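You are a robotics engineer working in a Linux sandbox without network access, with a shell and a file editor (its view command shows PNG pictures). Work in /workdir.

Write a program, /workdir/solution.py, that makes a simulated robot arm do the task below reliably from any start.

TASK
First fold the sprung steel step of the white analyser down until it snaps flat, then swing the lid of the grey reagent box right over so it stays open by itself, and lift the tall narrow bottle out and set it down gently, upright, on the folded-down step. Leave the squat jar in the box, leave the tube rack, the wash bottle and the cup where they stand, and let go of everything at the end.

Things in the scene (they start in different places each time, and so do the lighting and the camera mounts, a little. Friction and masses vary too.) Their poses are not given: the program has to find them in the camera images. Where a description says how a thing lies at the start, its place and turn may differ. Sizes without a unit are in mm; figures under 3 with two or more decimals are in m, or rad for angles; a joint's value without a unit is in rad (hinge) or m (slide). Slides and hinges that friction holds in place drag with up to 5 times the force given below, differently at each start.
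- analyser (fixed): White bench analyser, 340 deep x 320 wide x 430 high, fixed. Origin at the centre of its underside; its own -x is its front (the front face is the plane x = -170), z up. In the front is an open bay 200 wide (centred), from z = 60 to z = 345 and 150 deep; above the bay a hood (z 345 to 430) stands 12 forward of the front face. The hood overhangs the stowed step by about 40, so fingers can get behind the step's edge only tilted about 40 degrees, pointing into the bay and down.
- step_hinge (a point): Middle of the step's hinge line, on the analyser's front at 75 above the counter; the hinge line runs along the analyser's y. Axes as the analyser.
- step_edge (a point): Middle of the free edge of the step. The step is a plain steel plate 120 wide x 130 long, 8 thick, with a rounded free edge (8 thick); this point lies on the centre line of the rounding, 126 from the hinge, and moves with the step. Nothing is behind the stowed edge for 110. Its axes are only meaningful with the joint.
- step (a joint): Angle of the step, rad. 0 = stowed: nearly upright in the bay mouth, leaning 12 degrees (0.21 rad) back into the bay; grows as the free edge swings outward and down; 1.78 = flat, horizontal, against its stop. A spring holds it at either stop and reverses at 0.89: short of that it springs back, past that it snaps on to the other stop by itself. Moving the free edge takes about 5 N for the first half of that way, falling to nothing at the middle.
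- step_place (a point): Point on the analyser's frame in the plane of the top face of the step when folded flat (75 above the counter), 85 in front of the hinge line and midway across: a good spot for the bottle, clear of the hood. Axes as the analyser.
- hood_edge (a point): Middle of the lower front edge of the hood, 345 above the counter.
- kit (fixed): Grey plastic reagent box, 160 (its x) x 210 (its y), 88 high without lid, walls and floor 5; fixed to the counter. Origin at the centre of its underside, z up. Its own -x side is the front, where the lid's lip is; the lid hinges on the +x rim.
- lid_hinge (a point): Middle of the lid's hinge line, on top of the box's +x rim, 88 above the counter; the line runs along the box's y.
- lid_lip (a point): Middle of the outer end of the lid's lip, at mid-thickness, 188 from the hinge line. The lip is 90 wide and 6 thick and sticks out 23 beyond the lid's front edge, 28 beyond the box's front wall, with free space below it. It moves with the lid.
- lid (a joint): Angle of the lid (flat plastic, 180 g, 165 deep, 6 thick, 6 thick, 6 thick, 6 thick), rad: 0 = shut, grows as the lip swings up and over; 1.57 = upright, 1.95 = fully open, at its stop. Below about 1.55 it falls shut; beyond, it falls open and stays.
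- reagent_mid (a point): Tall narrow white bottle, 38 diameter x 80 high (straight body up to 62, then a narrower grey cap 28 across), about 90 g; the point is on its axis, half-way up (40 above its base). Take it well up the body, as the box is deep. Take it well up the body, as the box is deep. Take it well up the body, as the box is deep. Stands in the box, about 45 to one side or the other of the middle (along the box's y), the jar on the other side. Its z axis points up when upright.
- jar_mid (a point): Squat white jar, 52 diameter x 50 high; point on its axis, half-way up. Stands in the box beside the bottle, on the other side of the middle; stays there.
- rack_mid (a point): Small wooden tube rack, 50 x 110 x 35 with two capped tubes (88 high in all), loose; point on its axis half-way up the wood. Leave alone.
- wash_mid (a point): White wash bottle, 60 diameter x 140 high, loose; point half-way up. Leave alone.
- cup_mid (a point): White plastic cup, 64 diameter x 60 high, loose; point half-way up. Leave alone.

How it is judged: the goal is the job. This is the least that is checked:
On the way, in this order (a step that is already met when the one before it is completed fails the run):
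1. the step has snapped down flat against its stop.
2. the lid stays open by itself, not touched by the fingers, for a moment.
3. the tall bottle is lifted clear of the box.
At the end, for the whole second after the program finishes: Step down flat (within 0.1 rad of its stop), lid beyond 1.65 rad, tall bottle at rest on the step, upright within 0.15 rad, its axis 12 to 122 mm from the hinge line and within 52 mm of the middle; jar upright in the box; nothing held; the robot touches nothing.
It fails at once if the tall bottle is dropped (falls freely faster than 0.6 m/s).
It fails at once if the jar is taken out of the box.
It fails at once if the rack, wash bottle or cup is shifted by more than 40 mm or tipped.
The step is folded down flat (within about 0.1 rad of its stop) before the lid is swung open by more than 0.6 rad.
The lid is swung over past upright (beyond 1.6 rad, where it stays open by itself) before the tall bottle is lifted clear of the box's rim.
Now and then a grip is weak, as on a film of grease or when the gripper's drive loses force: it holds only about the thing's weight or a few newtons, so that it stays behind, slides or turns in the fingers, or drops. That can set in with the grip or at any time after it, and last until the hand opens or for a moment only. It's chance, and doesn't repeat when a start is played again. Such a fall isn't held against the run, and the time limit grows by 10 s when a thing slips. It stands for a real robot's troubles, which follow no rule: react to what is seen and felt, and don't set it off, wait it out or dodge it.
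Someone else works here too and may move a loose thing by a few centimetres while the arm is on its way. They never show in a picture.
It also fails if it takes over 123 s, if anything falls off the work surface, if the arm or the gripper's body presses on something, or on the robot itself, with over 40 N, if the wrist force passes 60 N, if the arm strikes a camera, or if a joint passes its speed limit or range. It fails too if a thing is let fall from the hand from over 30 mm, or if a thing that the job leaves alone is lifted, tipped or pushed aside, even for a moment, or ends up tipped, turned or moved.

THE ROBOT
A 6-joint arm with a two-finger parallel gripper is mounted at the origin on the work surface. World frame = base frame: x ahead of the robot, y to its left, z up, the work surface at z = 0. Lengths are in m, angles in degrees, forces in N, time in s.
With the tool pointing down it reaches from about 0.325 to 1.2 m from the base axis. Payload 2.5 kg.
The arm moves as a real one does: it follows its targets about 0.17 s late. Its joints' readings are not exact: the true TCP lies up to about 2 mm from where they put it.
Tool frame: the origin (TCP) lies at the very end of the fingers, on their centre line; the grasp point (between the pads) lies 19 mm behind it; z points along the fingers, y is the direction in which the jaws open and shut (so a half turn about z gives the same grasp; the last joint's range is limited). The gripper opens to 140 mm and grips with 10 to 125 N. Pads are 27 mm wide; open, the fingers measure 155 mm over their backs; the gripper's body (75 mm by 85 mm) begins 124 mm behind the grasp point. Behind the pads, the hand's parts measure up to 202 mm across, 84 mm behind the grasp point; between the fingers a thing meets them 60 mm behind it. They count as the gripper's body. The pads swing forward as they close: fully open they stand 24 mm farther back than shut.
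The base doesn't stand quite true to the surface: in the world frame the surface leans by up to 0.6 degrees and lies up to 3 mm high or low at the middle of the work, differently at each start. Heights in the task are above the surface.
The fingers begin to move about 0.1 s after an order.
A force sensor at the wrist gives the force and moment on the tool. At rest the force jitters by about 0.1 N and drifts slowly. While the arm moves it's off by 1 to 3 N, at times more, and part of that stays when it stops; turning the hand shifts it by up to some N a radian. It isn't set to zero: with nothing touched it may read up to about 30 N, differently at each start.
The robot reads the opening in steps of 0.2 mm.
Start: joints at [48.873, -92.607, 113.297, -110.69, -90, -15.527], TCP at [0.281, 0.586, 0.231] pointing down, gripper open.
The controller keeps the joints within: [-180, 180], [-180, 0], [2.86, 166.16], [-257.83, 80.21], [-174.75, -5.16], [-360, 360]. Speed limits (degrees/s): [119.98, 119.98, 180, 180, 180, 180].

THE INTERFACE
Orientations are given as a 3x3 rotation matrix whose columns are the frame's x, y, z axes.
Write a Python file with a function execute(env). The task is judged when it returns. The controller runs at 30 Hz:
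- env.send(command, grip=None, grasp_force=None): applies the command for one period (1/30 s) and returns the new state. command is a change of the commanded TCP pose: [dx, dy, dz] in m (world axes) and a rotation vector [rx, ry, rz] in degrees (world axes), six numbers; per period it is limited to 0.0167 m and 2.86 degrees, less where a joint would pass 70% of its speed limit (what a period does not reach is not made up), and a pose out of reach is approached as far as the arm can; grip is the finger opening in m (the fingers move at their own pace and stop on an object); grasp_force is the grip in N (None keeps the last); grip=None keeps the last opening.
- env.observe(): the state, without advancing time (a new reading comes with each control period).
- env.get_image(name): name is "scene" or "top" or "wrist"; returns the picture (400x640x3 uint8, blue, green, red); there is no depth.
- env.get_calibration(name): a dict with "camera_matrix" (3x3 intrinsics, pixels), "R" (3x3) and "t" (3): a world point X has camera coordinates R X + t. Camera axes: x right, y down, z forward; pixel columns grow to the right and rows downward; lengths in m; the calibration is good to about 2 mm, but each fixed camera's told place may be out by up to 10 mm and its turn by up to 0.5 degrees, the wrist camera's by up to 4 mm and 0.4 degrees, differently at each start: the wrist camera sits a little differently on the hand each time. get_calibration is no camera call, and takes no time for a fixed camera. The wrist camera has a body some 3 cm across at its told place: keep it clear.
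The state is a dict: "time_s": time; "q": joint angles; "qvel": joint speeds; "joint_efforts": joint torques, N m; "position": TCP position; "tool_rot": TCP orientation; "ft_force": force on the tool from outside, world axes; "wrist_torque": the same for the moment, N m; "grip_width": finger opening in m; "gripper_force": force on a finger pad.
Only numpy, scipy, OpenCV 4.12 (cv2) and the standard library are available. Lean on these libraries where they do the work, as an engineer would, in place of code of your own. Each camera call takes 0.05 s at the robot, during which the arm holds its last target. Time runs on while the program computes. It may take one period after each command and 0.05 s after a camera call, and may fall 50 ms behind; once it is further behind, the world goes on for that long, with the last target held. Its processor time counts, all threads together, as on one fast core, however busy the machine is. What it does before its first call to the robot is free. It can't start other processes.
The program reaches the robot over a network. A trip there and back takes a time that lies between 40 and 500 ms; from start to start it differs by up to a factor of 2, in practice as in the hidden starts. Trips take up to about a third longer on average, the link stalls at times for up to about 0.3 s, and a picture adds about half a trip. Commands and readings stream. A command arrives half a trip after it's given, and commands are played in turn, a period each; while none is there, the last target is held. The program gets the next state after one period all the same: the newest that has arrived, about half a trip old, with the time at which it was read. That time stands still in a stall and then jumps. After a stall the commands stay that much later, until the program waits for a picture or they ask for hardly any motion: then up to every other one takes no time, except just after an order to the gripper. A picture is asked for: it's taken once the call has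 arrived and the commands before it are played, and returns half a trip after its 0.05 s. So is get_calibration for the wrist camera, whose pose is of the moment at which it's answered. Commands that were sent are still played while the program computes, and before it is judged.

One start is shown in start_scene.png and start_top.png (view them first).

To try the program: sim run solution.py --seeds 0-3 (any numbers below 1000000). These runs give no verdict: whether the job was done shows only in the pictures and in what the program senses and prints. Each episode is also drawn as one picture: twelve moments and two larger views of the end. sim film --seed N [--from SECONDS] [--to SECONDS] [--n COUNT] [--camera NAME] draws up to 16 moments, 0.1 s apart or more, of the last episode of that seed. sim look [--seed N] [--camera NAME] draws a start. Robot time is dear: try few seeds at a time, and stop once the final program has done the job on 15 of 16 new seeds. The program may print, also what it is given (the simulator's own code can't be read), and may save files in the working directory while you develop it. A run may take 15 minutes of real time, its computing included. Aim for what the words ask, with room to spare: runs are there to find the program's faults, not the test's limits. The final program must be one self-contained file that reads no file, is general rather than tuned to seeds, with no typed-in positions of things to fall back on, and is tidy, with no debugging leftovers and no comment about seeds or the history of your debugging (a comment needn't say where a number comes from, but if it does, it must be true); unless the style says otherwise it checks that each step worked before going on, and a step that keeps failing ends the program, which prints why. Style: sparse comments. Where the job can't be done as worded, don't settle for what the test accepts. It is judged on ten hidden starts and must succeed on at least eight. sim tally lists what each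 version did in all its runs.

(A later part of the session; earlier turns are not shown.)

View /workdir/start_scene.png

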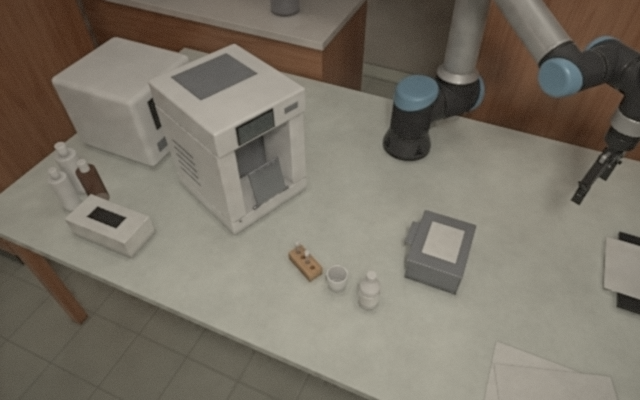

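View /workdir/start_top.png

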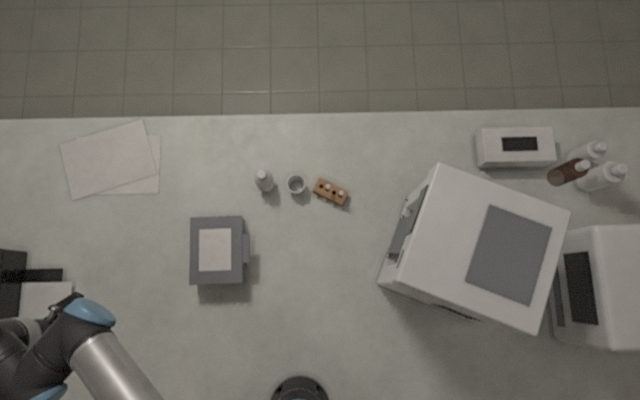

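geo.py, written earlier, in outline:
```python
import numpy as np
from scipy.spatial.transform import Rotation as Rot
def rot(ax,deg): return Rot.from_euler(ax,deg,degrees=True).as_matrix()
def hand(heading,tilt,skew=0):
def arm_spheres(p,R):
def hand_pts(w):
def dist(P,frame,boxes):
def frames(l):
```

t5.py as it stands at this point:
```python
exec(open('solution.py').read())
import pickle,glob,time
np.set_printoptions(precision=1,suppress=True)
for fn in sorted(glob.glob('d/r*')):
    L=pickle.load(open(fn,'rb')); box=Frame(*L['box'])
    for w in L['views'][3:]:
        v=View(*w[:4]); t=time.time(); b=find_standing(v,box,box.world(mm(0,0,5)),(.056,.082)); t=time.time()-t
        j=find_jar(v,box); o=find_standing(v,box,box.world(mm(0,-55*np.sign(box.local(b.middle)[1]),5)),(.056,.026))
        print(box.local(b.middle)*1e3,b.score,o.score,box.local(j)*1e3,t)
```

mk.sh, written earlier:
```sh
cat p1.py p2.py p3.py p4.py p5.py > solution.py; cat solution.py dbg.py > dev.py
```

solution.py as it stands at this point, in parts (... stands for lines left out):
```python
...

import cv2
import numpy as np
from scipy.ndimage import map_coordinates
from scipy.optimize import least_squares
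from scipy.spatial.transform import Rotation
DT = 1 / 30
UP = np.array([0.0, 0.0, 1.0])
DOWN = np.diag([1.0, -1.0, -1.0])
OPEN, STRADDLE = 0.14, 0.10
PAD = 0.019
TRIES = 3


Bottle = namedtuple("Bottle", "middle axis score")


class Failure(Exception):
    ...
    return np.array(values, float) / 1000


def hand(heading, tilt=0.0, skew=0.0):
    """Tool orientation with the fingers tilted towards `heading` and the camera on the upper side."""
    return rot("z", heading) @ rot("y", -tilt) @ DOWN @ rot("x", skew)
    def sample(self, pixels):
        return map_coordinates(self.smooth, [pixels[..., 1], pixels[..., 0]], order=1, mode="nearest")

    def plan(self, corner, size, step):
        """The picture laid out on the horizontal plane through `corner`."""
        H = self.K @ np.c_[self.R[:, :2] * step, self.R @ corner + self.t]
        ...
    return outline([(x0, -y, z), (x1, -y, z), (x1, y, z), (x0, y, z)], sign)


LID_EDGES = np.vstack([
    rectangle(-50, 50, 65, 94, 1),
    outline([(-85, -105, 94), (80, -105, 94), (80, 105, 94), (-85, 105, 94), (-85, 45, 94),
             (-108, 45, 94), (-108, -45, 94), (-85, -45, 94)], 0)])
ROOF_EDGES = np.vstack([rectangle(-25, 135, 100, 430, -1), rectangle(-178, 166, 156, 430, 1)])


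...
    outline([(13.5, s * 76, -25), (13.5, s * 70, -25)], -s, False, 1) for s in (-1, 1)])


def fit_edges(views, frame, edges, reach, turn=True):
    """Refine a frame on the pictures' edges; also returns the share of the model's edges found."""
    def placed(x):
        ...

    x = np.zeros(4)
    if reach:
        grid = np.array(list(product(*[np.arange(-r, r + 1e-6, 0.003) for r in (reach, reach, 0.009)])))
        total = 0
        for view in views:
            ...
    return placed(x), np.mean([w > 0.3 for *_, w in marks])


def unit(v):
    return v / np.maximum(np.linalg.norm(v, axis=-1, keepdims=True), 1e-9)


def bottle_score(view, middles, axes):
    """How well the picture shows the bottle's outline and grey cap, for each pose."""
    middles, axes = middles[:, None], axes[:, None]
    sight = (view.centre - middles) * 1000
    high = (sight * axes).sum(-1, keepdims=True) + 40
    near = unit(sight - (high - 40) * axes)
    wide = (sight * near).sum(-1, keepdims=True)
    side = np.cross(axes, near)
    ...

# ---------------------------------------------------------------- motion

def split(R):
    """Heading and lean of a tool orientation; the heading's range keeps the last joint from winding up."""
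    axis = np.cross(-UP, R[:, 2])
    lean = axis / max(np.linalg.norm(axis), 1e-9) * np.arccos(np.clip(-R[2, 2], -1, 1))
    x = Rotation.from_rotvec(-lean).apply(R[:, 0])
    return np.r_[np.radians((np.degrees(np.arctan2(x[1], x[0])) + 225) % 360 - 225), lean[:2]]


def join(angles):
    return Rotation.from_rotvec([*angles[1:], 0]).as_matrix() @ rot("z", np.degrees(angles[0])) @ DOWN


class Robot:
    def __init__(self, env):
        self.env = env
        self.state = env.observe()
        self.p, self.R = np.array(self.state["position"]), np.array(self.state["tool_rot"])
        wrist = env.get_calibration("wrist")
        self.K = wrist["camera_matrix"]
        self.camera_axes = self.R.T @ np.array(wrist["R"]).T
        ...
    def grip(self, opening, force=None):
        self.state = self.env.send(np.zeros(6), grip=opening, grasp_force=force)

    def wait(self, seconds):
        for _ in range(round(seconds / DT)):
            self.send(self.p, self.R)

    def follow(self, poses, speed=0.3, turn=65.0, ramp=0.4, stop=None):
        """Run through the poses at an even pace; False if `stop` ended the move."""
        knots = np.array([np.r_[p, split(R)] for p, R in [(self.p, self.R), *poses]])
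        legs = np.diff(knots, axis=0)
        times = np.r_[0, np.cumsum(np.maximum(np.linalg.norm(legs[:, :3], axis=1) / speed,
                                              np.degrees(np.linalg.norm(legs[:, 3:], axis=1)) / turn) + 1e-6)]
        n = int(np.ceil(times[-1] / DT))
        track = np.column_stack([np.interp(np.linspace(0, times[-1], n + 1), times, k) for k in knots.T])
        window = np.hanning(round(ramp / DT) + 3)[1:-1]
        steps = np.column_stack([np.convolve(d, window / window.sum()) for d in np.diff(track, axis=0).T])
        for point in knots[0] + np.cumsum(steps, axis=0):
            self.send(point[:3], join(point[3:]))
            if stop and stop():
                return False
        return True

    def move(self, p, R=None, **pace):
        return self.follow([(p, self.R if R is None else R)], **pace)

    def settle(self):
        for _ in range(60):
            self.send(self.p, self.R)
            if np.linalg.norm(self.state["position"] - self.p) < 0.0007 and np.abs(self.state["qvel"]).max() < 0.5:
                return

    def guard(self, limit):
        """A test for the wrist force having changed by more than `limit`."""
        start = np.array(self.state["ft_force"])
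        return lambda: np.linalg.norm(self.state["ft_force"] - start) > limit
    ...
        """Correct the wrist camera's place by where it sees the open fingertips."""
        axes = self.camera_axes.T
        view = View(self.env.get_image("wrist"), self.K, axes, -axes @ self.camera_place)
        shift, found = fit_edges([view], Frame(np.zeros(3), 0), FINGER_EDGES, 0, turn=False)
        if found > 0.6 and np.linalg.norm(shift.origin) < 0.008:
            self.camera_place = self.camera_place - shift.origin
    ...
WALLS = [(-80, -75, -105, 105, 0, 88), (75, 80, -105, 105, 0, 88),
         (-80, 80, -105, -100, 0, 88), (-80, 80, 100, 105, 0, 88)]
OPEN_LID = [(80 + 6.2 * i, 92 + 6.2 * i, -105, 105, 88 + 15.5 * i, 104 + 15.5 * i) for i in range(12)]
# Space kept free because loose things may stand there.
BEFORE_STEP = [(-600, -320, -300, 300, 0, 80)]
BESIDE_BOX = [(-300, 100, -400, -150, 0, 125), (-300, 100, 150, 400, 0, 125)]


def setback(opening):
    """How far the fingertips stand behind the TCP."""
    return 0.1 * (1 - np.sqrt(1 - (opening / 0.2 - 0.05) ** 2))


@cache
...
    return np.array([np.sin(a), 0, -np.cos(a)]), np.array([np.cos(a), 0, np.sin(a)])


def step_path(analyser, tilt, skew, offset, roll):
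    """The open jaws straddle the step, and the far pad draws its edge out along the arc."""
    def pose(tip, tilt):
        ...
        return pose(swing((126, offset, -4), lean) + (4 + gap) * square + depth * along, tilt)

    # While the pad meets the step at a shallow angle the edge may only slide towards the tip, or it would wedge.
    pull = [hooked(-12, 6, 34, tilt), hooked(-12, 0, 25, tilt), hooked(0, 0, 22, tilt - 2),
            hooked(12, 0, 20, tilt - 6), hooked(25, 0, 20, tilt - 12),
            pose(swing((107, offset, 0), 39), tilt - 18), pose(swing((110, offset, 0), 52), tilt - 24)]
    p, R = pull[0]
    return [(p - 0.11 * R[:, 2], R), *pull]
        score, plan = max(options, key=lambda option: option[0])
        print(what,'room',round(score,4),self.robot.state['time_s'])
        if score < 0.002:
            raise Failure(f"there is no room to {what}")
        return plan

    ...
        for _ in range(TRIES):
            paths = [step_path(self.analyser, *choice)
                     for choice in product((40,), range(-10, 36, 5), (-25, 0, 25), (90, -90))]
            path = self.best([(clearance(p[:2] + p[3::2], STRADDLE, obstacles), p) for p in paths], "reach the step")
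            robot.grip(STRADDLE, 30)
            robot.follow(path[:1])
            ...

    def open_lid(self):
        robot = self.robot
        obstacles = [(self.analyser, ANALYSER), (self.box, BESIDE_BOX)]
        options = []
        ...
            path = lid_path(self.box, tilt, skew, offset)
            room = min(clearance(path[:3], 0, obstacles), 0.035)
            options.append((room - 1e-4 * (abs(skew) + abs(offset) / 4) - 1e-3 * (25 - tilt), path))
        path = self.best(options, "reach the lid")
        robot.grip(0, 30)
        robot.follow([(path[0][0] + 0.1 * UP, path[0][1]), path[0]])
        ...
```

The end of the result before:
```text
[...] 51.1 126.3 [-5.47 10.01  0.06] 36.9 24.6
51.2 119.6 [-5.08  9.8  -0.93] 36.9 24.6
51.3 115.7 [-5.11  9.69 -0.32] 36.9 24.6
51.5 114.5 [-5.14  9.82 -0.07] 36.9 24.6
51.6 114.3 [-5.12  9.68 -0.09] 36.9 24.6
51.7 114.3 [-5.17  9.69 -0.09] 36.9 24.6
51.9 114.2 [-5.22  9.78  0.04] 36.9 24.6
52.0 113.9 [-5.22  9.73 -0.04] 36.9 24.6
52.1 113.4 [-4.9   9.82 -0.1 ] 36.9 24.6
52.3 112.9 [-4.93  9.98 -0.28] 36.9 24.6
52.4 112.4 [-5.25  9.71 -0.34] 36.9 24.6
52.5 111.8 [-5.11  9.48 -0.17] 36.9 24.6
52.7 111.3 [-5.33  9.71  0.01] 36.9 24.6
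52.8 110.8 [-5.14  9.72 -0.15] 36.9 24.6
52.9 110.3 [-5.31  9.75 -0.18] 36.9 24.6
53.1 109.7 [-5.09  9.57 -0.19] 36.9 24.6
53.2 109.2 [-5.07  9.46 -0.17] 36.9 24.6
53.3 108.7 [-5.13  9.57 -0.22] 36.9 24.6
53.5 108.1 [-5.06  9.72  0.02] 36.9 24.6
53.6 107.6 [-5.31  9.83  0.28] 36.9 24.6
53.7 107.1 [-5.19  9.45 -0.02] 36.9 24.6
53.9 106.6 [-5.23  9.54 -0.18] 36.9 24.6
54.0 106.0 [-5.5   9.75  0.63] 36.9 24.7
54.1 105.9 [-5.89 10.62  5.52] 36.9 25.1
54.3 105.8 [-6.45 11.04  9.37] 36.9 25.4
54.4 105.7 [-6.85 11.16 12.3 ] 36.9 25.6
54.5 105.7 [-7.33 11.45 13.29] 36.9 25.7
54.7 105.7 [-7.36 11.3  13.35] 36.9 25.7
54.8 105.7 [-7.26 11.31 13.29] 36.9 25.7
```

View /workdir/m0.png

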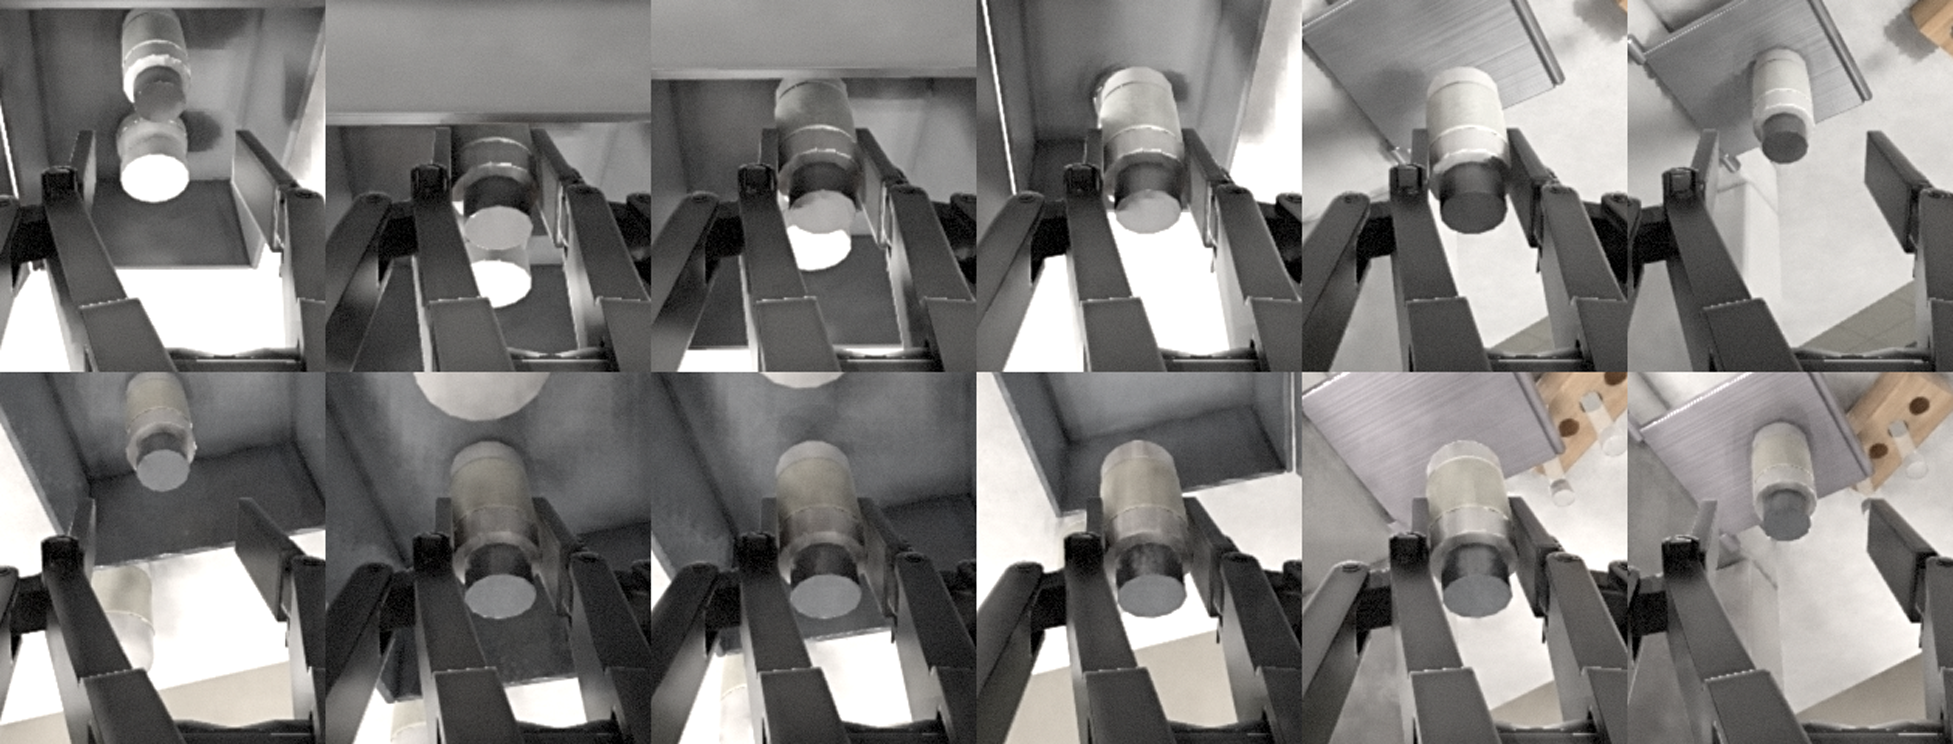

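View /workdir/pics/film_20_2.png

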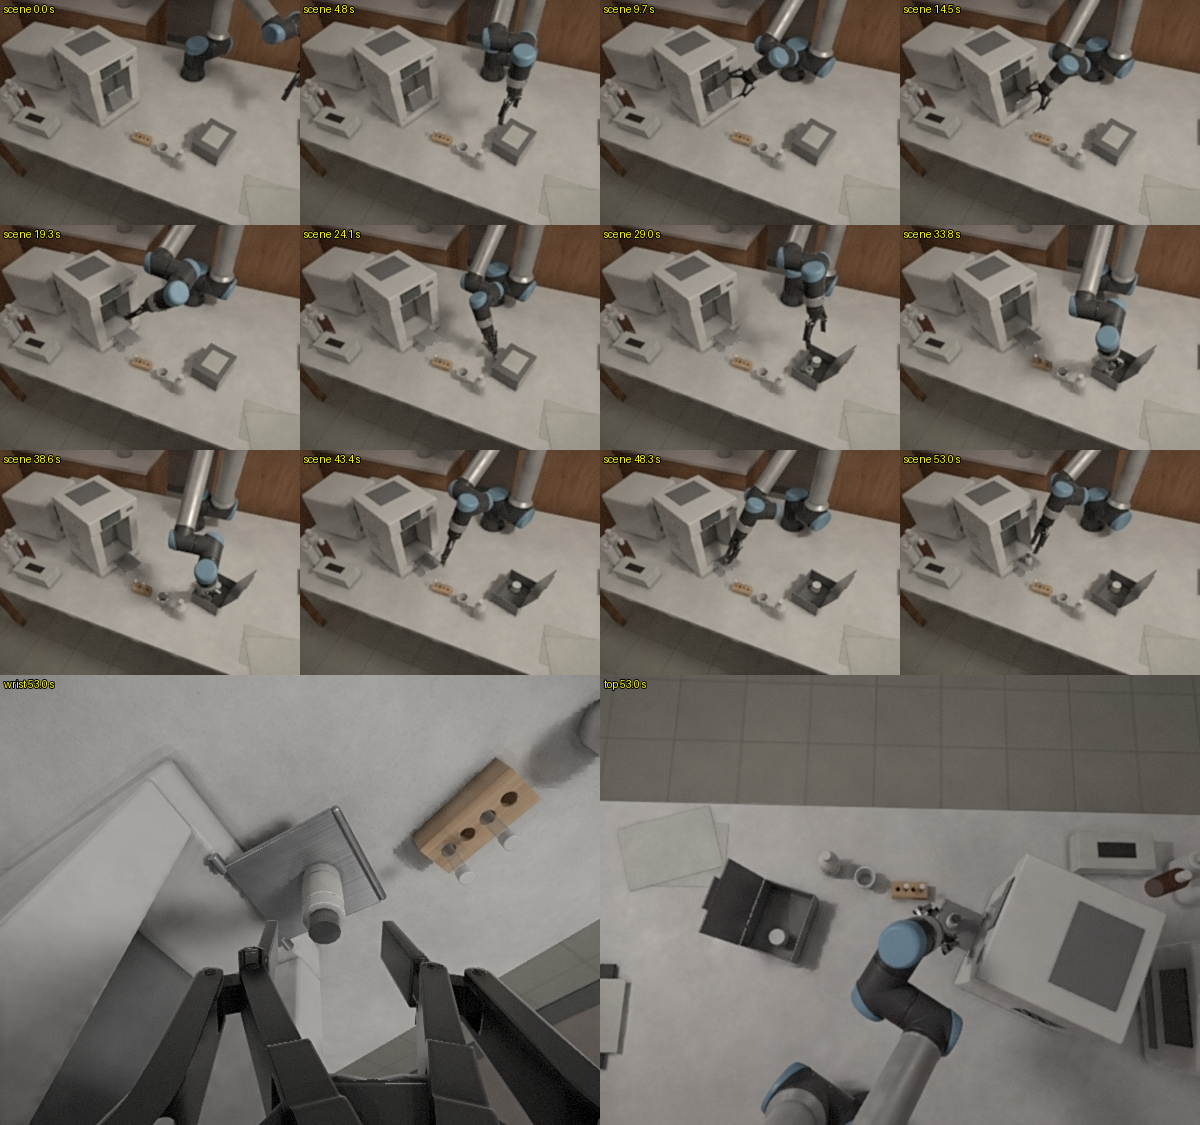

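```bash
cd /workdir; mv d/r* old/; python3 - <<'E'
s=open('p1.py').read()
s=s.replace("import map_coordinates","import map_coordinates, maximum_filter")
s=s.replace("OPEN, STRADDLE = 0.14, 0.10\nPAD = 0.019\nTRIES = 3\n","""OPEN, STRADDLE = 0.14, 0.10
PAD = 0.019  # from the TCP back to the grasp point
GRIP_FORCE = 20
TWIST_LIMIT = 270  # degrees of heading either way, within the last joint's range
SURE = 0.42  # a bottle score that is believed by itself
TRIES = 3
""")
s=s.replace('''    def plan(self''','''    def on_plane(self, pixels, height):
        rays = np.c_[pixels, np.ones(len(pixels))] @ np.linalg.inv(self.K).T @ self.R
        return self.centre + rays * (height - self.centre[2]) / rays[:, 2:]

    def halved(self):
        return View(cv2.pyrDown(self.image), np.diag([0.5, 0.5, 1]) @ self.K, self.R, self.t)

    def plan(self''')
s=s.replace('''def hand(heading''','''def unit(v):
    return v / np.maximum(np.linalg.norm(v, axis=-1, keepdims=True), 1e-9)


def grid(*ranges):
    """All combinations of offsets for (reach, step) ranges about zero."""
    return np.array(list(product(*[np.arange(-reach, reach + 1e-9, step) for reach, step in ranges])))


def hand(heading''')
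s=s.replace('''LID_EDGES = np.vstack([
    rectangle(-50, 50, 65, 94, 1),''','''LABEL_EDGES = rectangle(-50, 50, 65, 94, 1)
LID_EDGES = np.vstack([
    LABEL_EDGES,''').replace("ROOF_EDGES =","OPEN_LID_EDGES = np.vstack([outline([(82, y, 93), (96, y, 128)], 0, False, 3) for y in (-105, 105)])\nROOF_EDGES =")
open('p1.py','w').write(s)

s=open('p2.py').read()
s=s.replace("grid = np.array(list(product(*[np.arange(-r, r + 1e-6, 0.003) for r in (reach, reach, 0.009)])))","shifts = grid((reach, 0.003), (reach, 0.003), (0.009, 0.003))")
a=s.index("def fit_edges")
s=s[:a]+'''def fit_edges(view, frame, edges, reach=0.0, turn=True):
    """Refine a frame on the picture's edges; also returns the share of the model's edges found."""
    def placed(x):
        return Frame(frame.origin + x[:3], frame.yaw + 400 * x[3] * turn)

    def pixels_of(x):
        f = placed(x)
        return edge_pixels(view, f.world(edges[:, :3]), edges[:, 3:6] @ f.axes.T)

    x = np.zeros(4)
    if reach:
        shifts = grid((reach, 0.003), (reach, 0.003), (0.009, 0.003))
        pixels = view.project(frame.world(edges[::2, :3]) + shifts[:, None])
        evidence = contrast(view, pixels, 1.5 * pixels_of(x)[1][::2], edges[::2, 6])
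        x[:3] = shifts[np.argmax(np.tanh(evidence / 0.15).mean(1))]
    for window in (5, 3, 2, 2):
        offsets = np.arange(-window, window + 0.01, 0.25)
        pixels, normals = pixels_of(x)
        profile = contrast(view, pixels + offsets[:, None, None] * normals, normals, edges[:, 6])
        peak = profile.argmax(0)
        weight = np.tanh(profile.max(0).clip(0) / 0.1) * (peak > 0) * (peak < len(offsets) - 1)
        marks = pixels + offsets[peak, None] * normals
        x = least_squares(lambda x: np.r_[((pixels_of(x)[0] - marks) * normals).sum(1) * weight, 20 * x],
                          x, loss="cauchy", f_scale=0.5, x_scale=0.001).x
    return placed(x), np.mean(weight > 0.3)
'''
open('p2.py','w').write(s)

s=open('p2b.py').read()
s="\n\n"+s[s.index("def bottle_score"):s.index("    end_on =")]+'''    cap = np.where(wide < 0.45 * (high - 80), at(9 * c, 9 * s, 80), at(13, 5 * s, 72 + 4 * c))
    body = np.hstack([np.where(high > 80, at(16.5 * c, 16.5 * s, 62), at(18, 5 * s, 55))[:, ::2],
                      at(17, 9 * s, 33 + 22 * c)[:, ::2]])
    cap = np.sort(view.sample(view.project(cap[:, ::2])), axis=1)[:, -2]
    body = np.sort(view.sample(view.project(body)), axis=1)[:, -4]
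    return edges * (0.6 + 0.4 * np.clip((body - cap) / (body + 1) / 0.18, -1, 1))


def ranked(view, middles, axes, count=1):
    """The best-scoring poses that lie apart from one another."""
    scores = np.concatenate([bottle_score(view, middles[i:i + 2000], axes[i:i + 2000])
                             for i in range(0, len(middles), 2000)])
    found = []
    for _ in range(count):
        i = np.argmax(scores)
        found.append(Bottle(middles[i], axes[i], scores[i]))
        scores[(np.linalg.norm(middles - middles[i], axis=1) < 0.01) & (axes @ axes[i] > 0.9)] = -1
    return found


def track(view, bottle, reach):
    """The bottle within `reach` of where it was, resting the same way on the same support."""
    lying = bottle.axis[2] < 0.5
    for reach, step, turn in ((reach, 0.002, (16, 4)), (0.002, 0.0005, (3, 1.5))):
        offsets = grid((reach, step), (reach, step), (0, 1), turn if lying else (0, 1))
        bottle = ranked(view, bottle.middle + offsets[:, :3], rot("z", offsets[:, 3]) @ bottle.axis)[0]
    return bottle


def search(view, spots, lying, shift=0.0):
    """The best bottle resting on one of the spots, which lie `shift` from its middle towards the cap."""
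    axes = rot("z", np.arange(0, 360, 15))[:, :, 0] if lying else UP[None]
    spots, axes = np.repeat(spots, len(axes), 0), np.tile(axes, (len(spots), 1))
    middles = spots + (0.019 if lying else 0.04) * UP - shift * axes
    return max((track(view, guess, 0.004) for guess in ranked(view.halved(), middles, axes, 8)),
               key=lambda bottle: bottle.score)


def dark_spots(view, count=25):
    """Pixels of dark blobs the size of the cap, clear of the open fingers."""
    blobs = cv2.GaussianBlur(view.smooth, (0, 0), 14) - cv2.GaussianBlur(view.smooth, (0, 0), 4)
    blobs[215:, :255] = blobs[215:, 445:] = blobs[315:] = 0
    rows, columns = np.nonzero((blobs == maximum_filter(blobs, 13)) & (blobs > 0))
    return np.c_[columns, rows][np.argsort(-blobs[rows, columns])[:count]]


def find_jar(view, box):
    spots = box.world(grid((0.05, 0.004), (0.076, 0.004), (0, 1)) + 0.055 * UP)
    ring = rot("z", np.arange(0, 360, 30)) @ mm(20, 0, 0)
    brightness = view.sample(view.project(spots[:, None] + np.vstack([ring, ring / 2])))
    return spots[np.argmax(np.percentile(brightness, 20, axis=1))]


def find_held(view, p, R, gripped):
    """The bottle in the tool frame: since it was gripped it can have slid, and turned about the jaws' axis."""
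    jaws, pivot = R[:, 1], p - PAD * R[:, 2]
    axis = R @ gripped.axis
    middle = p + R @ gripped.middle - 0.021 * axis
    for ranges in (((40, 4), (0.008, 0.002), (0.03, 0.003)), ((3, 1), (0.002, 0.0005), (0.003, 0.001))):
        turn, across, along = grid(*ranges).T
        turns = Rotation.from_rotvec(np.outer(turn, jaws), degrees=True)
        slid = middle - pivot + np.outer(across, np.cross(jaws, axis)) + np.outer(along, axis)
        middle, axis, score = ranked(view, pivot + turns.apply(slid), turns.apply(axis))[0]
    return Bottle(R.T @ (middle - p), R.T @ axis, score)
'''
open('p2b.py','w').write(s)

s=open('p3.py').read()
a=s.index("def split"); b=s.index("class Robot")
s=s[:a]+'''def split(R):
    """Heading and lean, in degrees, of a tool orientation."""
    axis = np.cross(-UP, R[:, 2])
    lean = unit(axis) * np.arccos(np.clip(-R[2, 2], -1, 1))
    x = Rotation.from_rotvec(-lean).apply(R[:, 0])
    heading = np.degrees(np.arctan2(x[1], x[0]))
    return np.r_[heading, np.degrees(lean @ rot("z", heading))[:2]]


def join(heading, *lean):
    return rot("z", heading) @ Rotation.from_rotvec([*lean, 0], degrees=True).as_matrix() @ DOWN


def wrap(degrees):
    return (degrees + 180) % 360 - 180


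'''+s[b:]
s=s.replace('''        wrist = env.get_cal''','''        self.heading = split(self.R)[0]
        wrist = env.get_cal''')
a=s.index("    def follow"); b=s.index("    def move")
s=s[:a]+'''    def follow(self, poses, speed=0.3, turn=65.0, ramp=0.4, stop=None):
        """Run through the poses at an even pace; False if `stop` ended the move."""
        knots = [np.r_[self.p, self.heading, split(self.R)[1:]]]
        for p, R in poses:
            heading, *lean = split(R)
            heading = knots[-1][3] + wrap(heading - knots[-1][3])
            knots.append(np.r_[p, wrap(heading) if abs(heading) > TWIST_LIMIT + 25 else heading, lean])
        knots = np.array(knots)
        legs = np.diff(knots, axis=0)
        times = np.r_[0, np.cumsum(np.maximum(np.linalg.norm(legs[:, :3], axis=1) / speed,
                                              np.linalg.norm(legs[:, 3:], axis=1) / turn) + 1e-6)]
        ticks = np.linspace(0, times[-1], int(np.ceil(times[-1] / DT)) + 1)
        window = np.hanning(round(ramp / DT) + 3)[1:-1]
        steps = [np.convolve(np.diff(np.interp(ticks, times, k)), window / window.sum()) for k in knots.T]
        for point in knots[0] + np.cumsum(steps, axis=1).T:
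            self.heading = point[3]
            self.send(point[:3], join(*point[3:]))
            if stop and stop():
                return False
        return True

    def retrace(self, poses):
        """Go back to the start of a path from somewhere along it."""
        here = np.argmin([np.linalg.norm(p - self.p) for p, _ in poses])
        self.follow(poses[:max(here, 1)][::-1], speed=0.08)

'''+s[b:]
s=s.replace("fit_edges([view], Frame(np.zeros(3), 0), FINGER_EDGES, 0, turn=False)","fit_edges(view, Frame(np.zeros(3), 0), FINGER_EDGES, turn=False)")
s=s.replace('''    def wait(self''','''    def grip_and_wait(self, opening, force=None):
        """Order the fingers and wait until they have moved and come to rest."""
        start, widths = self.state["grip_width"], {}
        self.grip(opening, force)
        for _ in range(60):
            self.send(self.p, self.R)
            now, width = self.state["time_s"], self.state["grip_width"]
            widths[now] = width
            recent = [w for t, w in widths.items() if t > now - 0.3]
            if abs(width - start) > 0.003 and len(recent) > 4 and np.ptp(recent) < 0.0005:
                return

    def wait(self''')
open('p3.py','w').write(s)

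s=open('p4.py').read()
a=s.index("BESIDE_BOX"); b=s.index("\n\n\ndef setback")
s=s[:a]+"BESIDE_BOX = [(-300, 100, -400, -130, 0, 115), (-300, 100, 165, 400, 0, 100)]"+s[b:]
s=s.replace("def step_path(analyser, tilt, skew, offset, roll):","def step_path(analyser, skew, offset, roll):")
s=s.replace('''[hooked(-12, 6, 34, tilt), hooked(-12, 0, 25, tilt), hooked(0, 0, 22, tilt - 2),
            hooked(12, 0, 20, tilt - 6), hooked(25, 0, 20, tilt - 12),
            pose(swing((107, offset, 0), 39), tilt - 18), pose(swing((110, offset, 0), 52), tilt - 24)]''','''[hooked(-12, 6, 34, 40), hooked(-12, 0, 25, 40), hooked(0, 0, 22, 38), hooked(12, 0, 20, 34),
            hooked(25, 0, 20, 28), pose(swing((107, offset, 0), 39), 22), pose(swing((110, offset, 0), 52), 16)]''')
s=s.replace("# Space kept free because loose things may stand there.","FLAT_STEP = [(-300, -170, -60, 60, 67, 75)]\n# Space kept free because loose things may stand there.")
s+='''

def grasp_pose(bottle, R):
    """The TCP for a grip a little above the bottle's middle, with the fingertips clear of the support."""
    return bottle.middle + 0.006 * bottle.axis + (PAD if bottle.axis[2] > 0.5 else 0.008) * R[:, 2]


def grasp_orientations(bottle):
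    """Tilted, so that the forearm can keep clear of the analyser when the bottle is set down."""
    if bottle.axis[2] > 0.5:
        return [hand(heading, -25) for heading in range(0, 360, 10)]
    return [hand(np.degrees(np.arctan2(-bottle.axis[1], -bottle.axis[0])), tilt) for tilt in (30, 22, 40)]


def underside(held, R):
    """Height of the held bottle's lowest point above the TCP."""
    upright = abs((R @ held.axis)[2])
    return (R @ held.middle)[2] - 0.04 * upright - 0.019 * np.sqrt(max(0, 1 - upright ** 2))


def righted(held, R):
    """The tool orientation nearest R that holds the bottle upright."""
    return Rotation.align_vectors([UP], [R @ held.axis])[0].as_matrix() @ R
'''
open('p4.py','w').write(s)
E
cat > p5.py <<'E'


# ---------------------------------------------------------------- the job

def roomiest(options, what):
    """The plan with the most room among (room, plan) options."""
    room, plan = max(options, key=lambda option: option[0])
    if room < 0:
        raise Failure(f"there is no room to {what}")
    return plan


class Job:
    def __init__(self, env):
        self.robot = Robot(env)
        self.analyser = self.box = self.jar = None

    def note(self, text):
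        print(f"{self.robot.state['time_s']:5.1f} s  {text}")

    def look(self, p, R, via=()):
        self.robot.grip(OPEN)
        self.robot.follow([*via, (p, R)])
        return self.robot.wrist_view()

    def look_at_box(self, via=()):
        return self.look(self.box.world(mm(-75, -10, 210)), hand(self.box.yaw), via)

    def look_at_bay(self, via=()):
        return self.look(self.analyser.world(mm(-300, 0, 320)), hand(self.analyser.yaw + 180, -45), via)

    def raised(self, height):
        return [(self.robot.p + height * UP, self.robot.R)]

    def measure(self, view, frame, edges, name):
        for _ in range(TRIES):
            fitted, found = fit_edges(view, frame, edges, 0.027)
            if found > 0.6:
                return fitted
            view = self.robot.wrist_view()
        raise Failure(f"the wrist camera cannot make out the {name}")

    def survey(self):
        for _ in range(TRIES):
            views = [self.robot.fixed_view(name) for name in ("top", "scene")]
            self.analyser = locate(views, ROOF_EDGES, 0.43, mm(160, 200), 0.055, dark=True)
            self.box = locate(views, LID_EDGES, 0.094, mm(100, 130), 0, dark=False)
            if self.analyser and self.box:
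                break
        else:
            raise Failure("the fixed cameras do not show the analyser and the reagent box")
        self.robot.calibrate_camera()
        self.box = self.measure(self.look_at_box(self.raised(0.06)), self.box, LID_EDGES, "reagent box")

    def fold_step(self):
        robot = self.robot
        view = self.look_at_bay(self.raised(0.06))
        for _ in range(TRIES):
            self.analyser = self.measure(view, self.analyser, np.vstack([BAY_EDGES, STOWED_EDGES]), "stowed step")
            obstacles = [(self.analyser, ANALYSER + BEFORE_STEP)]
            paths = [step_path(self.analyser, *c) for c in product(range(-10, 36, 5), (-25, 0, 25), (90, -90))]
            path = roomiest([(clearance(p[:2] + p[3::2], STRADDLE, obstacles), p) for p in paths], "reach the step")
            robot.grip(STRADDLE, 30)
            robot.follow(path[:1])
            robot.settle()
            if (robot.follow(path[1:2], speed=0.07, stop=robot.guard(10))
                    and robot.follow(path[2:], speed=0.05, stop=robot.guard(25))):
                robot.wait(0.3)
            else:
                robot.retrace(path)
            view = self.look_at_bay([(robot.p - 0.06 * robot.R[:, 2], robot.R)])
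            flat, stowed = (edge_score(view, self.analyser, edges, 3) for edges in (FLAT_EDGES, STOWED_EDGES))
            if flat > max(0.5, stowed):
                return self.note("the step is flat")
            self.note("the step is not down")
        raise Failure("the step would not fold down")

    def open_lid(self):
        robot = self.robot
        for _ in range(TRIES):
            obstacles = [(self.analyser, ANALYSER), (self.box, BESIDE_BOX)]
            options = []
            for tilt, skew, offset in product((25, 20), range(-30, 31, 10), (0, -20, 20)):
                path = lid_path(self.box, tilt, skew, offset)
                awkward = 1e-4 * (abs(skew) + abs(offset) / 4 + 10 * (25 - tilt))
                options.append((min(clearance(path[:3], 0, obstacles), 0.035) - awkward, path))
            path = roomiest(options, "reach the lid")
            robot.grip(0, 30)
            robot.follow([(path[0][0] + 0.1 * UP, path[0][1]), path[0]])
            robot.settle()
            if (robot.follow(path[1:2], speed=0.1, stop=robot.guard(10))
                    and robot.follow(path[2:3], speed=0.03, stop=robot.guard(10))
                    and robot.follow(path[3:], speed=0.1, stop=robot.guard(15))):
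                robot.wait(0.3)
                robot.move(robot.p + self.box.axes @ mm(-50, 0, 5))
            else:
                robot.retrace(path)
            view = self.look_at_box()
            if edge_score(view, self.box, OPEN_LID_EDGES, 4) > max(0.5, edge_score(view, self.box, LABEL_EDGES, 3)):
                self.note("the lid is open")
                return view
            self.note("the lid is not open")
            self.box = self.measure(view, self.box, LID_EDGES, "lid")
        raise Failure("the lid would not stay open")

    def obstacles(self):
        return [(self.analyser, ANALYSER + FLAT_STEP), (self.box, WALLS + OPEN_LID),
                (Frame(self.jar, self.box.yaw), [(-24, 24, -24, 24, -55, 0)])]

    def in_box(self, view):
        self.jar = find_jar(view, self.box)
        spots = self.box.world(grid((0.056, 0.004), (0.08, 0.004), (0, 1)) + 0.005 * UP)
        return self.on_support(view, spots[np.linalg.norm((spots - self.jar)[:, :2], axis=1) > 0.038])

    def on_step(self, view):
        return self.on_support(view, self.analyser.world(grid((0.06, 0.004), (0.056, 0.004), (0, 1)) + mm(-238, 0, 75)))

    @staticmethod
    def on_support(view, spots):
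        standing = search(view, spots, lying=False)
        if standing.score > SURE + 0.05:
            return standing
        return max(standing, search(view, spots[::2], lying=True), key=lambda bottle: bottle.score)

    def on_counter(self, view):
        level, pixels, found = (self.box.origin[2] + self.analyser.origin[2]) / 2, dark_spots(view), []
        for lying, cap in ((True, 0.019), (False, 0.076)):
            spots = view.on_plane(pixels, level + cap) - cap * UP
            spots = (spots[:, None] + grid((0.004, 0.004), (0.004, 0.004), (0, 1))).reshape(-1, 3)
            found.append(search(view, spots, lying, 0.031 * lying))
        return max(found, key=lambda bottle: bottle.score)

    def find_bottle(self):
        """Look in the box, along the way and on the step, nearest first."""
        front = self.analyser.world(mm(-345, 0, 260))
        midway = (front + self.box.world(mm(0, 0, 340))) / 2
        stations = [(self.box.world(mm(-75, -10, 210)), hand(self.box.yaw), self.in_box),
                    (midway + self.analyser.axes @ mm(-50, 0, 0), hand(self.analyser.yaw), None),
                    (front, hand(self.analyser.yaw), self.on_step)]
        stations.sort(key=lambda station: np.linalg.norm((station[0] - self.robot.p)[:2]))
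        for p, R, support in stations:
            view = self.look(p, R, self.raised(max(0, 0.2 - self.robot.p[2])))
            for finder in filter(None, (support, self.on_counter)):
                bottle = finder(view)
                if bottle.score > SURE:
                    return bottle
        raise Failure("the bottle is nowhere to be seen")

    def approach(self, bottle):
        """Hover over the bottle until it is seen where it was planned for; None if it is not seen."""
        robot = self.robot
        for _ in range(TRIES):
            options = []
            for R, opening in product(grasp_orientations(bottle), (0.066, 0.054)):
                room = min(clearance([(grasp_pose(bottle, R), R)], opening, self.obstacles()), 0.02)
                twist = abs(wrap(split(R)[0] - robot.heading))
                options.append((room - 1e-5 * twist - 0.4 * (0.066 - opening), (R, opening)))
            R, opening = roomiest(options, "grip the bottle")
            hover = grasp_pose(bottle, R) + 0.08 * UP
            robot.grip(opening, GRIP_FORCE)
            if np.linalg.norm(hover - robot.p) > 0.003:
                clear = max(hover[2], self.box.origin[2] + 0.13)
                robot.follow([*self.raised(max(0, clear - robot.p[2])), ([*hover[:2], clear], R), (hover, R)])
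            seen = track(robot.wrist_view(), bottle, 0.05 if bottle.axis[2] > 0.5 else 0.024)
            if np.linalg.norm(seen.middle - bottle.middle) < 0.006 and seen.score > 0.3:
                return seen
            if seen.score < SURE:
                return None
            self.note("the bottle has moved")
            bottle = seen
        return None

    def holding(self):
        return 0.022 < self.robot.state["grip_width"] < 0.044

    def firm(self):
        return self.holding() and self.robot.state["gripper_force"] > 0.6 * GRIP_FORCE

    def check_held(self, gripped):
        return find_held(self.robot.wrist_view(), self.robot.p, self.robot.R, gripped)

    def pick(self, bottle):
        """Grip and lift the bottle; returns its pose in the tool frame, or None with the hand empty."""
        robot = self.robot
        bottle = self.approach(bottle)
        if bottle is None:
            return self.note("the bottle is not where it was")
        R, hover = robot.R, robot.p
        p = grasp_pose(bottle, R)
        gripped = Bottle(R.T @ (bottle.middle - p), R.T @ bottle.axis, 1.0)
        support = p[2] + underside(gripped, R)
        if not robot.follow([(p + 0.07 * UP, R), (p, R)], speed=0.06, stop=robot.guard(6)):
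            robot.move(hover, speed=0.1)
            return self.note("the fingers met something on the way down")
        robot.settle()
        for _ in range(TRIES):
            robot.grip_and_wait(0, GRIP_FORCE)
            if self.firm() or not self.holding():
                break
            self.note("the grip is weak")
            robot.grip_and_wait(0.054)
        if not self.firm():
            self.release()
            return self.note("the bottle was not gripped")
        for rise in (0.03, max(0.06, self.box.origin[2] + 0.135 - support)):
            robot.move(p + rise * UP, speed=0.12, ramp=0.5)
            held = self.check_held(gripped)
            if not self.holding():
                return self.note("the bottle has slipped out")
            slid = held.score > SURE and underside(gripped, R) - underside(held, R) > 0.009
            if slid or not self.firm():
                self.set_down(support, gripped, held)
                return self.note("the bottle was slipping and has been put back")
        return gripped

    def route(self, held):
        """Poses from here to above the step, ending with the bottle upright."""
        robot = self.robot
        spot = self.analyser.world(mm(-250, 0, 75))
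        upright = righted(held, robot.R)
        start, (heading, *lean) = split(robot.R)[1:], split(upright)
        options = []
        for turn in np.arange(-280, 281, 10):
            R = join(robot.heading + turn, *lean)
            p = spot + 0.04 * UP - R @ held.middle
            if abs(robot.heading + turn) < TWIST_LIMIT:
                options.append((min(clearance([(p, R)], 0.066, [(self.analyser, ANALYSER + BEFORE_STEP)]), 0.04)
                                - 4e-5 * abs(turn), turn, p))
        routes = []
        for room, turn, p in sorted(options, key=lambda option: -option[0])[:12]:
            end = p + 0.06 * UP
            way = np.linalg.norm(end - robot.p)
            # The way bows towards the robot's base and is higher when the bottle has to be turned up.
            bow = -0.1 * way * unit(end * [1, 1, 0] + robot.p * [1, 1, 0]) + 0.07 * (1 - (robot.R @ held.axis)[2]) * UP
            poses = [(robot.p + s * (end - robot.p) + np.sin(np.pi * s) * bow,
                      join(robot.heading + s * turn, *(start + s * (lean - start)))) for s in np.linspace(0.1, 1, 10)]
            routes.append((min(room, clearance(poses, 0.038, self.obstacles()) - 4e-5 * abs(turn)), poses))
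        return roomiest(routes, "carry the bottle to the step")

    def place(self, gripped):
        robot = self.robot
        held = gripped
        for _ in range(2):
            robot.follow(self.route(held), speed=0.25, ramp=0.7, stop=lambda: not self.holding())
            robot.settle()
            if not self.holding():
                return self.note("the bottle has slipped out")
            held = self.check_held(gripped)
            if held.score < SURE or (robot.R @ held.axis)[2] > np.cos(np.radians(6)):
                break
            self.note("the bottle has turned in the fingers")
        self.set_down(self.analyser.origin[2] + 0.075, gripped, held)
        return True

    def set_down(self, support, gripped, held):
        """Lower the bottle until the support is felt, then let go."""
        robot = self.robot
        nominal, seen = (support - underside(bottle, robot.R) for bottle in (gripped, held))
        sure = held.score > SURE
        if sure and robot.p[2] > seen + 0.008:
            robot.move([*robot.p[:2], max(seen, nominal - 0.003) + 0.008], speed=0.05, stop=robot.guard(5))
        robot.settle()
        lowest = (seen if sure else min(seen, nominal)) - 0.012
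        free = robot.state["ft_force"][2]
        while robot.p[2] > lowest + 0.0005 and self.holding():
            robot.move([*robot.p[:2], lowest], speed=0.004 if sure else 0.007, ramp=0.1,
                       stop=lambda: robot.state["ft_force"][2] > free + 1.3)
            touch = robot.state["position"][2]
            robot.move([*robot.p[:2], max(robot.p[2], touch - 0.0004)], speed=0.01, ramp=0.1)
            robot.wait(0.5)
            if robot.state["ft_force"][2] > free + 0.5:
                break
        self.release()

    def release(self):
        robot = self.robot
        robot.grip_and_wait(0.058)
        robot.follow([(robot.p + 0.02 * UP, robot.R), (robot.p + 0.075 * UP - 0.02 * robot.R[:, 2], robot.R)], speed=0.12)

    def delivered(self, bottle):
        x, y, z = self.analyser.local(bottle.middle) * 1000
        return bottle.score > SURE and bottle.axis[2] > 0.9 and z > 100 and -280 < x < -195 and abs(y) < 40

    def move_bottle(self, view):
        bottle = self.in_box(view)
        for _ in range(2 * TRIES):
            if bottle is None or bottle.score < SURE:
                bottle = self.find_bottle()
            if self.delivered(bottle):
                return self.note("the bottle stands on the step")
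            if self.robot.state["time_s"] > 108:
                raise Failure("there is no time left for another try")
            gripped = self.pick(bottle)
            if gripped and self.place(gripped):
                bottle = self.on_step(self.robot.wrist_view())
            elif self.robot.state["grip_width"] > 0.045:
                bottle = track(self.robot.wrist_view(), bottle, 0.01)
            else:
                bottle = None
        raise Failure("the bottle could not be stood on the step")


def execute(env):
    job = Job(env)
    try:
        job.survey()
        job.fold_step()
        job.move_bottle(job.open_lid())
    except Failure as failure:
        print("Stopped:", failure)
E
sed -i 's/start, (heading, \*lean) = split(robot.R)\[1:\], split(upright)/start, lean = split(robot.R)[1:], split(righted(held, robot.R))[1:]/; /^        upright = righted(held, robot.R)/d' p5.py
sh mk.sh
cat > t5.py <<'E'
exec(open('solution.py').read())
import pickle,glob,time
np.set_printoptions(precision=1,suppress=True)
for fn in sorted(glob.glob('old/r*')):
    L=pickle.load(open(fn,'rb')); j=Job.__new__(Job); j.box=Frame(*L['box']); j.analyser=Frame(*L['an']); V=[View(*w[:4]) for w in L['views']]
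    print(fn,'lid',[[round(edge_score(v,j.box,E,4),2) for E in (OPEN_LID_EDGES,LABEL_EDGES)] for v in (V[0],V[3])])
    t=time.time(); b=j.in_box(V[3]); print(' box',j.box.local(b.middle)*1e3,b.axis,round(b.score,2),time.time()-t)
    t=time.time(); print(' counter fp',[round(j.on_counter(v).score,2) for v in V[:4]],time.time()-t, 'step fp',j.on_step(V[2]).score)
    h=track(V[4],b,.05); print(' hover',(h.middle-b.middle)*1e3,h.score)
    if len(V)>6:
        R=L['views'][5][4]['tool_rot']; p=L['views'][5][4]['position']; g=Bottle(R.T@(h.middle-p),R.T@UP,1)
        for v,w in list(zip(V,L['views']))[5:9]:
            t=time.time();s=w[4]; hd=find_held(v,s['position'],s['tool_rot'],g); print(' held',R@(hd.middle-g.middle)*1e3,np.degrees(R@hd.axis)[:2],hd.score,time.time()-t)
        b=j.on_step(V[9]); print(' step',j.analyser.local(b.middle)*1e3,b.score)
import geo
for l in geo.LAY:
    (ao,_),(bo,_)=geo.frames(l); a=Frame(ao,l[2]-180); b=Frame(bo,l[5])
    print('     ',max((round(min(.035,clearance(lid_path(b,*c)[:3],0,[(a,ANALYSER),(b,BESIDE_BOX)]))-1e-4*(abs(c[1])+abs(c[2])/4)-1e-3*(25-c[0]),4),c) for c in product((25,20),range(-30,31,10),(0,-20,20))))
E
python3 t5.py
```

```text
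old/r55_835.pkl lid [[np.float64(0.15), np.float64(1.0)], [np.float64(1.0), np.float64(0.33)]]
 box [-0.6 40.9 45. ] [0. 0. 1.] 0.61 0.05916023254394531
 counter fp [np.float64(0.31), np.float64(0.39), np.float64(0.37), np.float64(0.37)] 1.1591897010803223 step fp 0.24248533279210363
 hover [-1.  1.  0.] 0.6255043634676806
old/r57_813.pkl lid [[np.float64(0.16), np.float64(1.0)], [np.float64(0.97), np.float64(0.5)]]
 box [-11.8 -41.5  45. ] [0. 0. 1.] 0.63 0.051816463470458984
 counter fp [np.float64(0.33), np.float64(0.41), np.float64(0.41), np.float64(0.37)] 1.150939702987671 step fp 0.3222935508716261
 hover [1.5 0.5 0. ] 0.526166037987119
 held [ 1.7 -0.7 -2. ] [ 0.9 -0.4] 0.5248849171712128 0.10641074180603027
 held [ 1.7 -0.7 -2. ] [ 0.9 -0.4] 0.48555356711939446 0.10020589828491211
 held [ 1.7 -0.7 -2. ] [ 0.9 -0.4] 0.5733475335416015 0.10065531730651855
 held [ 1.7 -0.7 -2. ] [ 0.9 -0.4] 0.5258892348843898 0.10248947143554688
 step [-249.4    2.1  115. ] 0.49075143837158863
old/r58_731.pkl lid [[np.float64(0.17), np.float64(1.0)], [np.float64(1.0), np.float64(0.41)]]
 box [ -2.7 -43.1  45. ] [0. 0. 1.] 0.62 0.04914689064025879
 counter fp [np.float64(0.3), np.float64(0.51), np.float64(0.5), np.float64(0.36)] 1.2369804382324219 step fp 0.2599694823559867
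 hover [-0.5  0.   0. ] 0.5171138777302522
 held [-8.8  2.7 -5.8] [ 1.  -0.3] 0.3678694305160345 0.10256338119506836
 held [ -4.    1.2 -11.1] [-1.   0.3] 0.4211924054259818 0.09770369529724121
 held [ -3.1   0.9 -10.1] [-1.   0.3] 0.5218106903645313 0.09820008277893066
 held [ -3.1   0.9 -10.1] [-1.   0.3] 0.4973263233442229 0.09687495231628418
 step [-250.1    1.8  115. ] 0.5118206697495107
old/r59_927.pkl lid [[np.float64(0.14), np.float64(1.0)], [np.float64(1.0), np.float64(0.46)]]
 box [  6.  -48.9  45. ] [0. 0. 1.] 0.64 0.04907083511352539
 counter fp [np.float64(0.31), np.float64(0.45), np.float64(0.46), np.float64(0.42)] 1.1010019779205322 step fp 0.32091851195810034
 hover [-1.  2.  0.] 0.5804686978281578
      (0.0345, (25, 0, 20))
      (0.035, (25, 0, 0))
      (0.0345, (25, 0, -20))
      (0.035, (25, 0, 0))
      (0.035, (25, 0, 0))
      (0.035, (25, 0, 0))
      (0.0335, (25, -10, 20))
      (0.034, (25, -10, 0))
      (0.035, (25, 0, 0))
      (0.035, (25, 0, 0))
      (np.float64(0.0306), (25, 0, 20))
      (0.0345, (25, 0, -20))
      (np.float64(0.0099), (25, 30, 20))
      (0.0345, (25, 0, 20))
```

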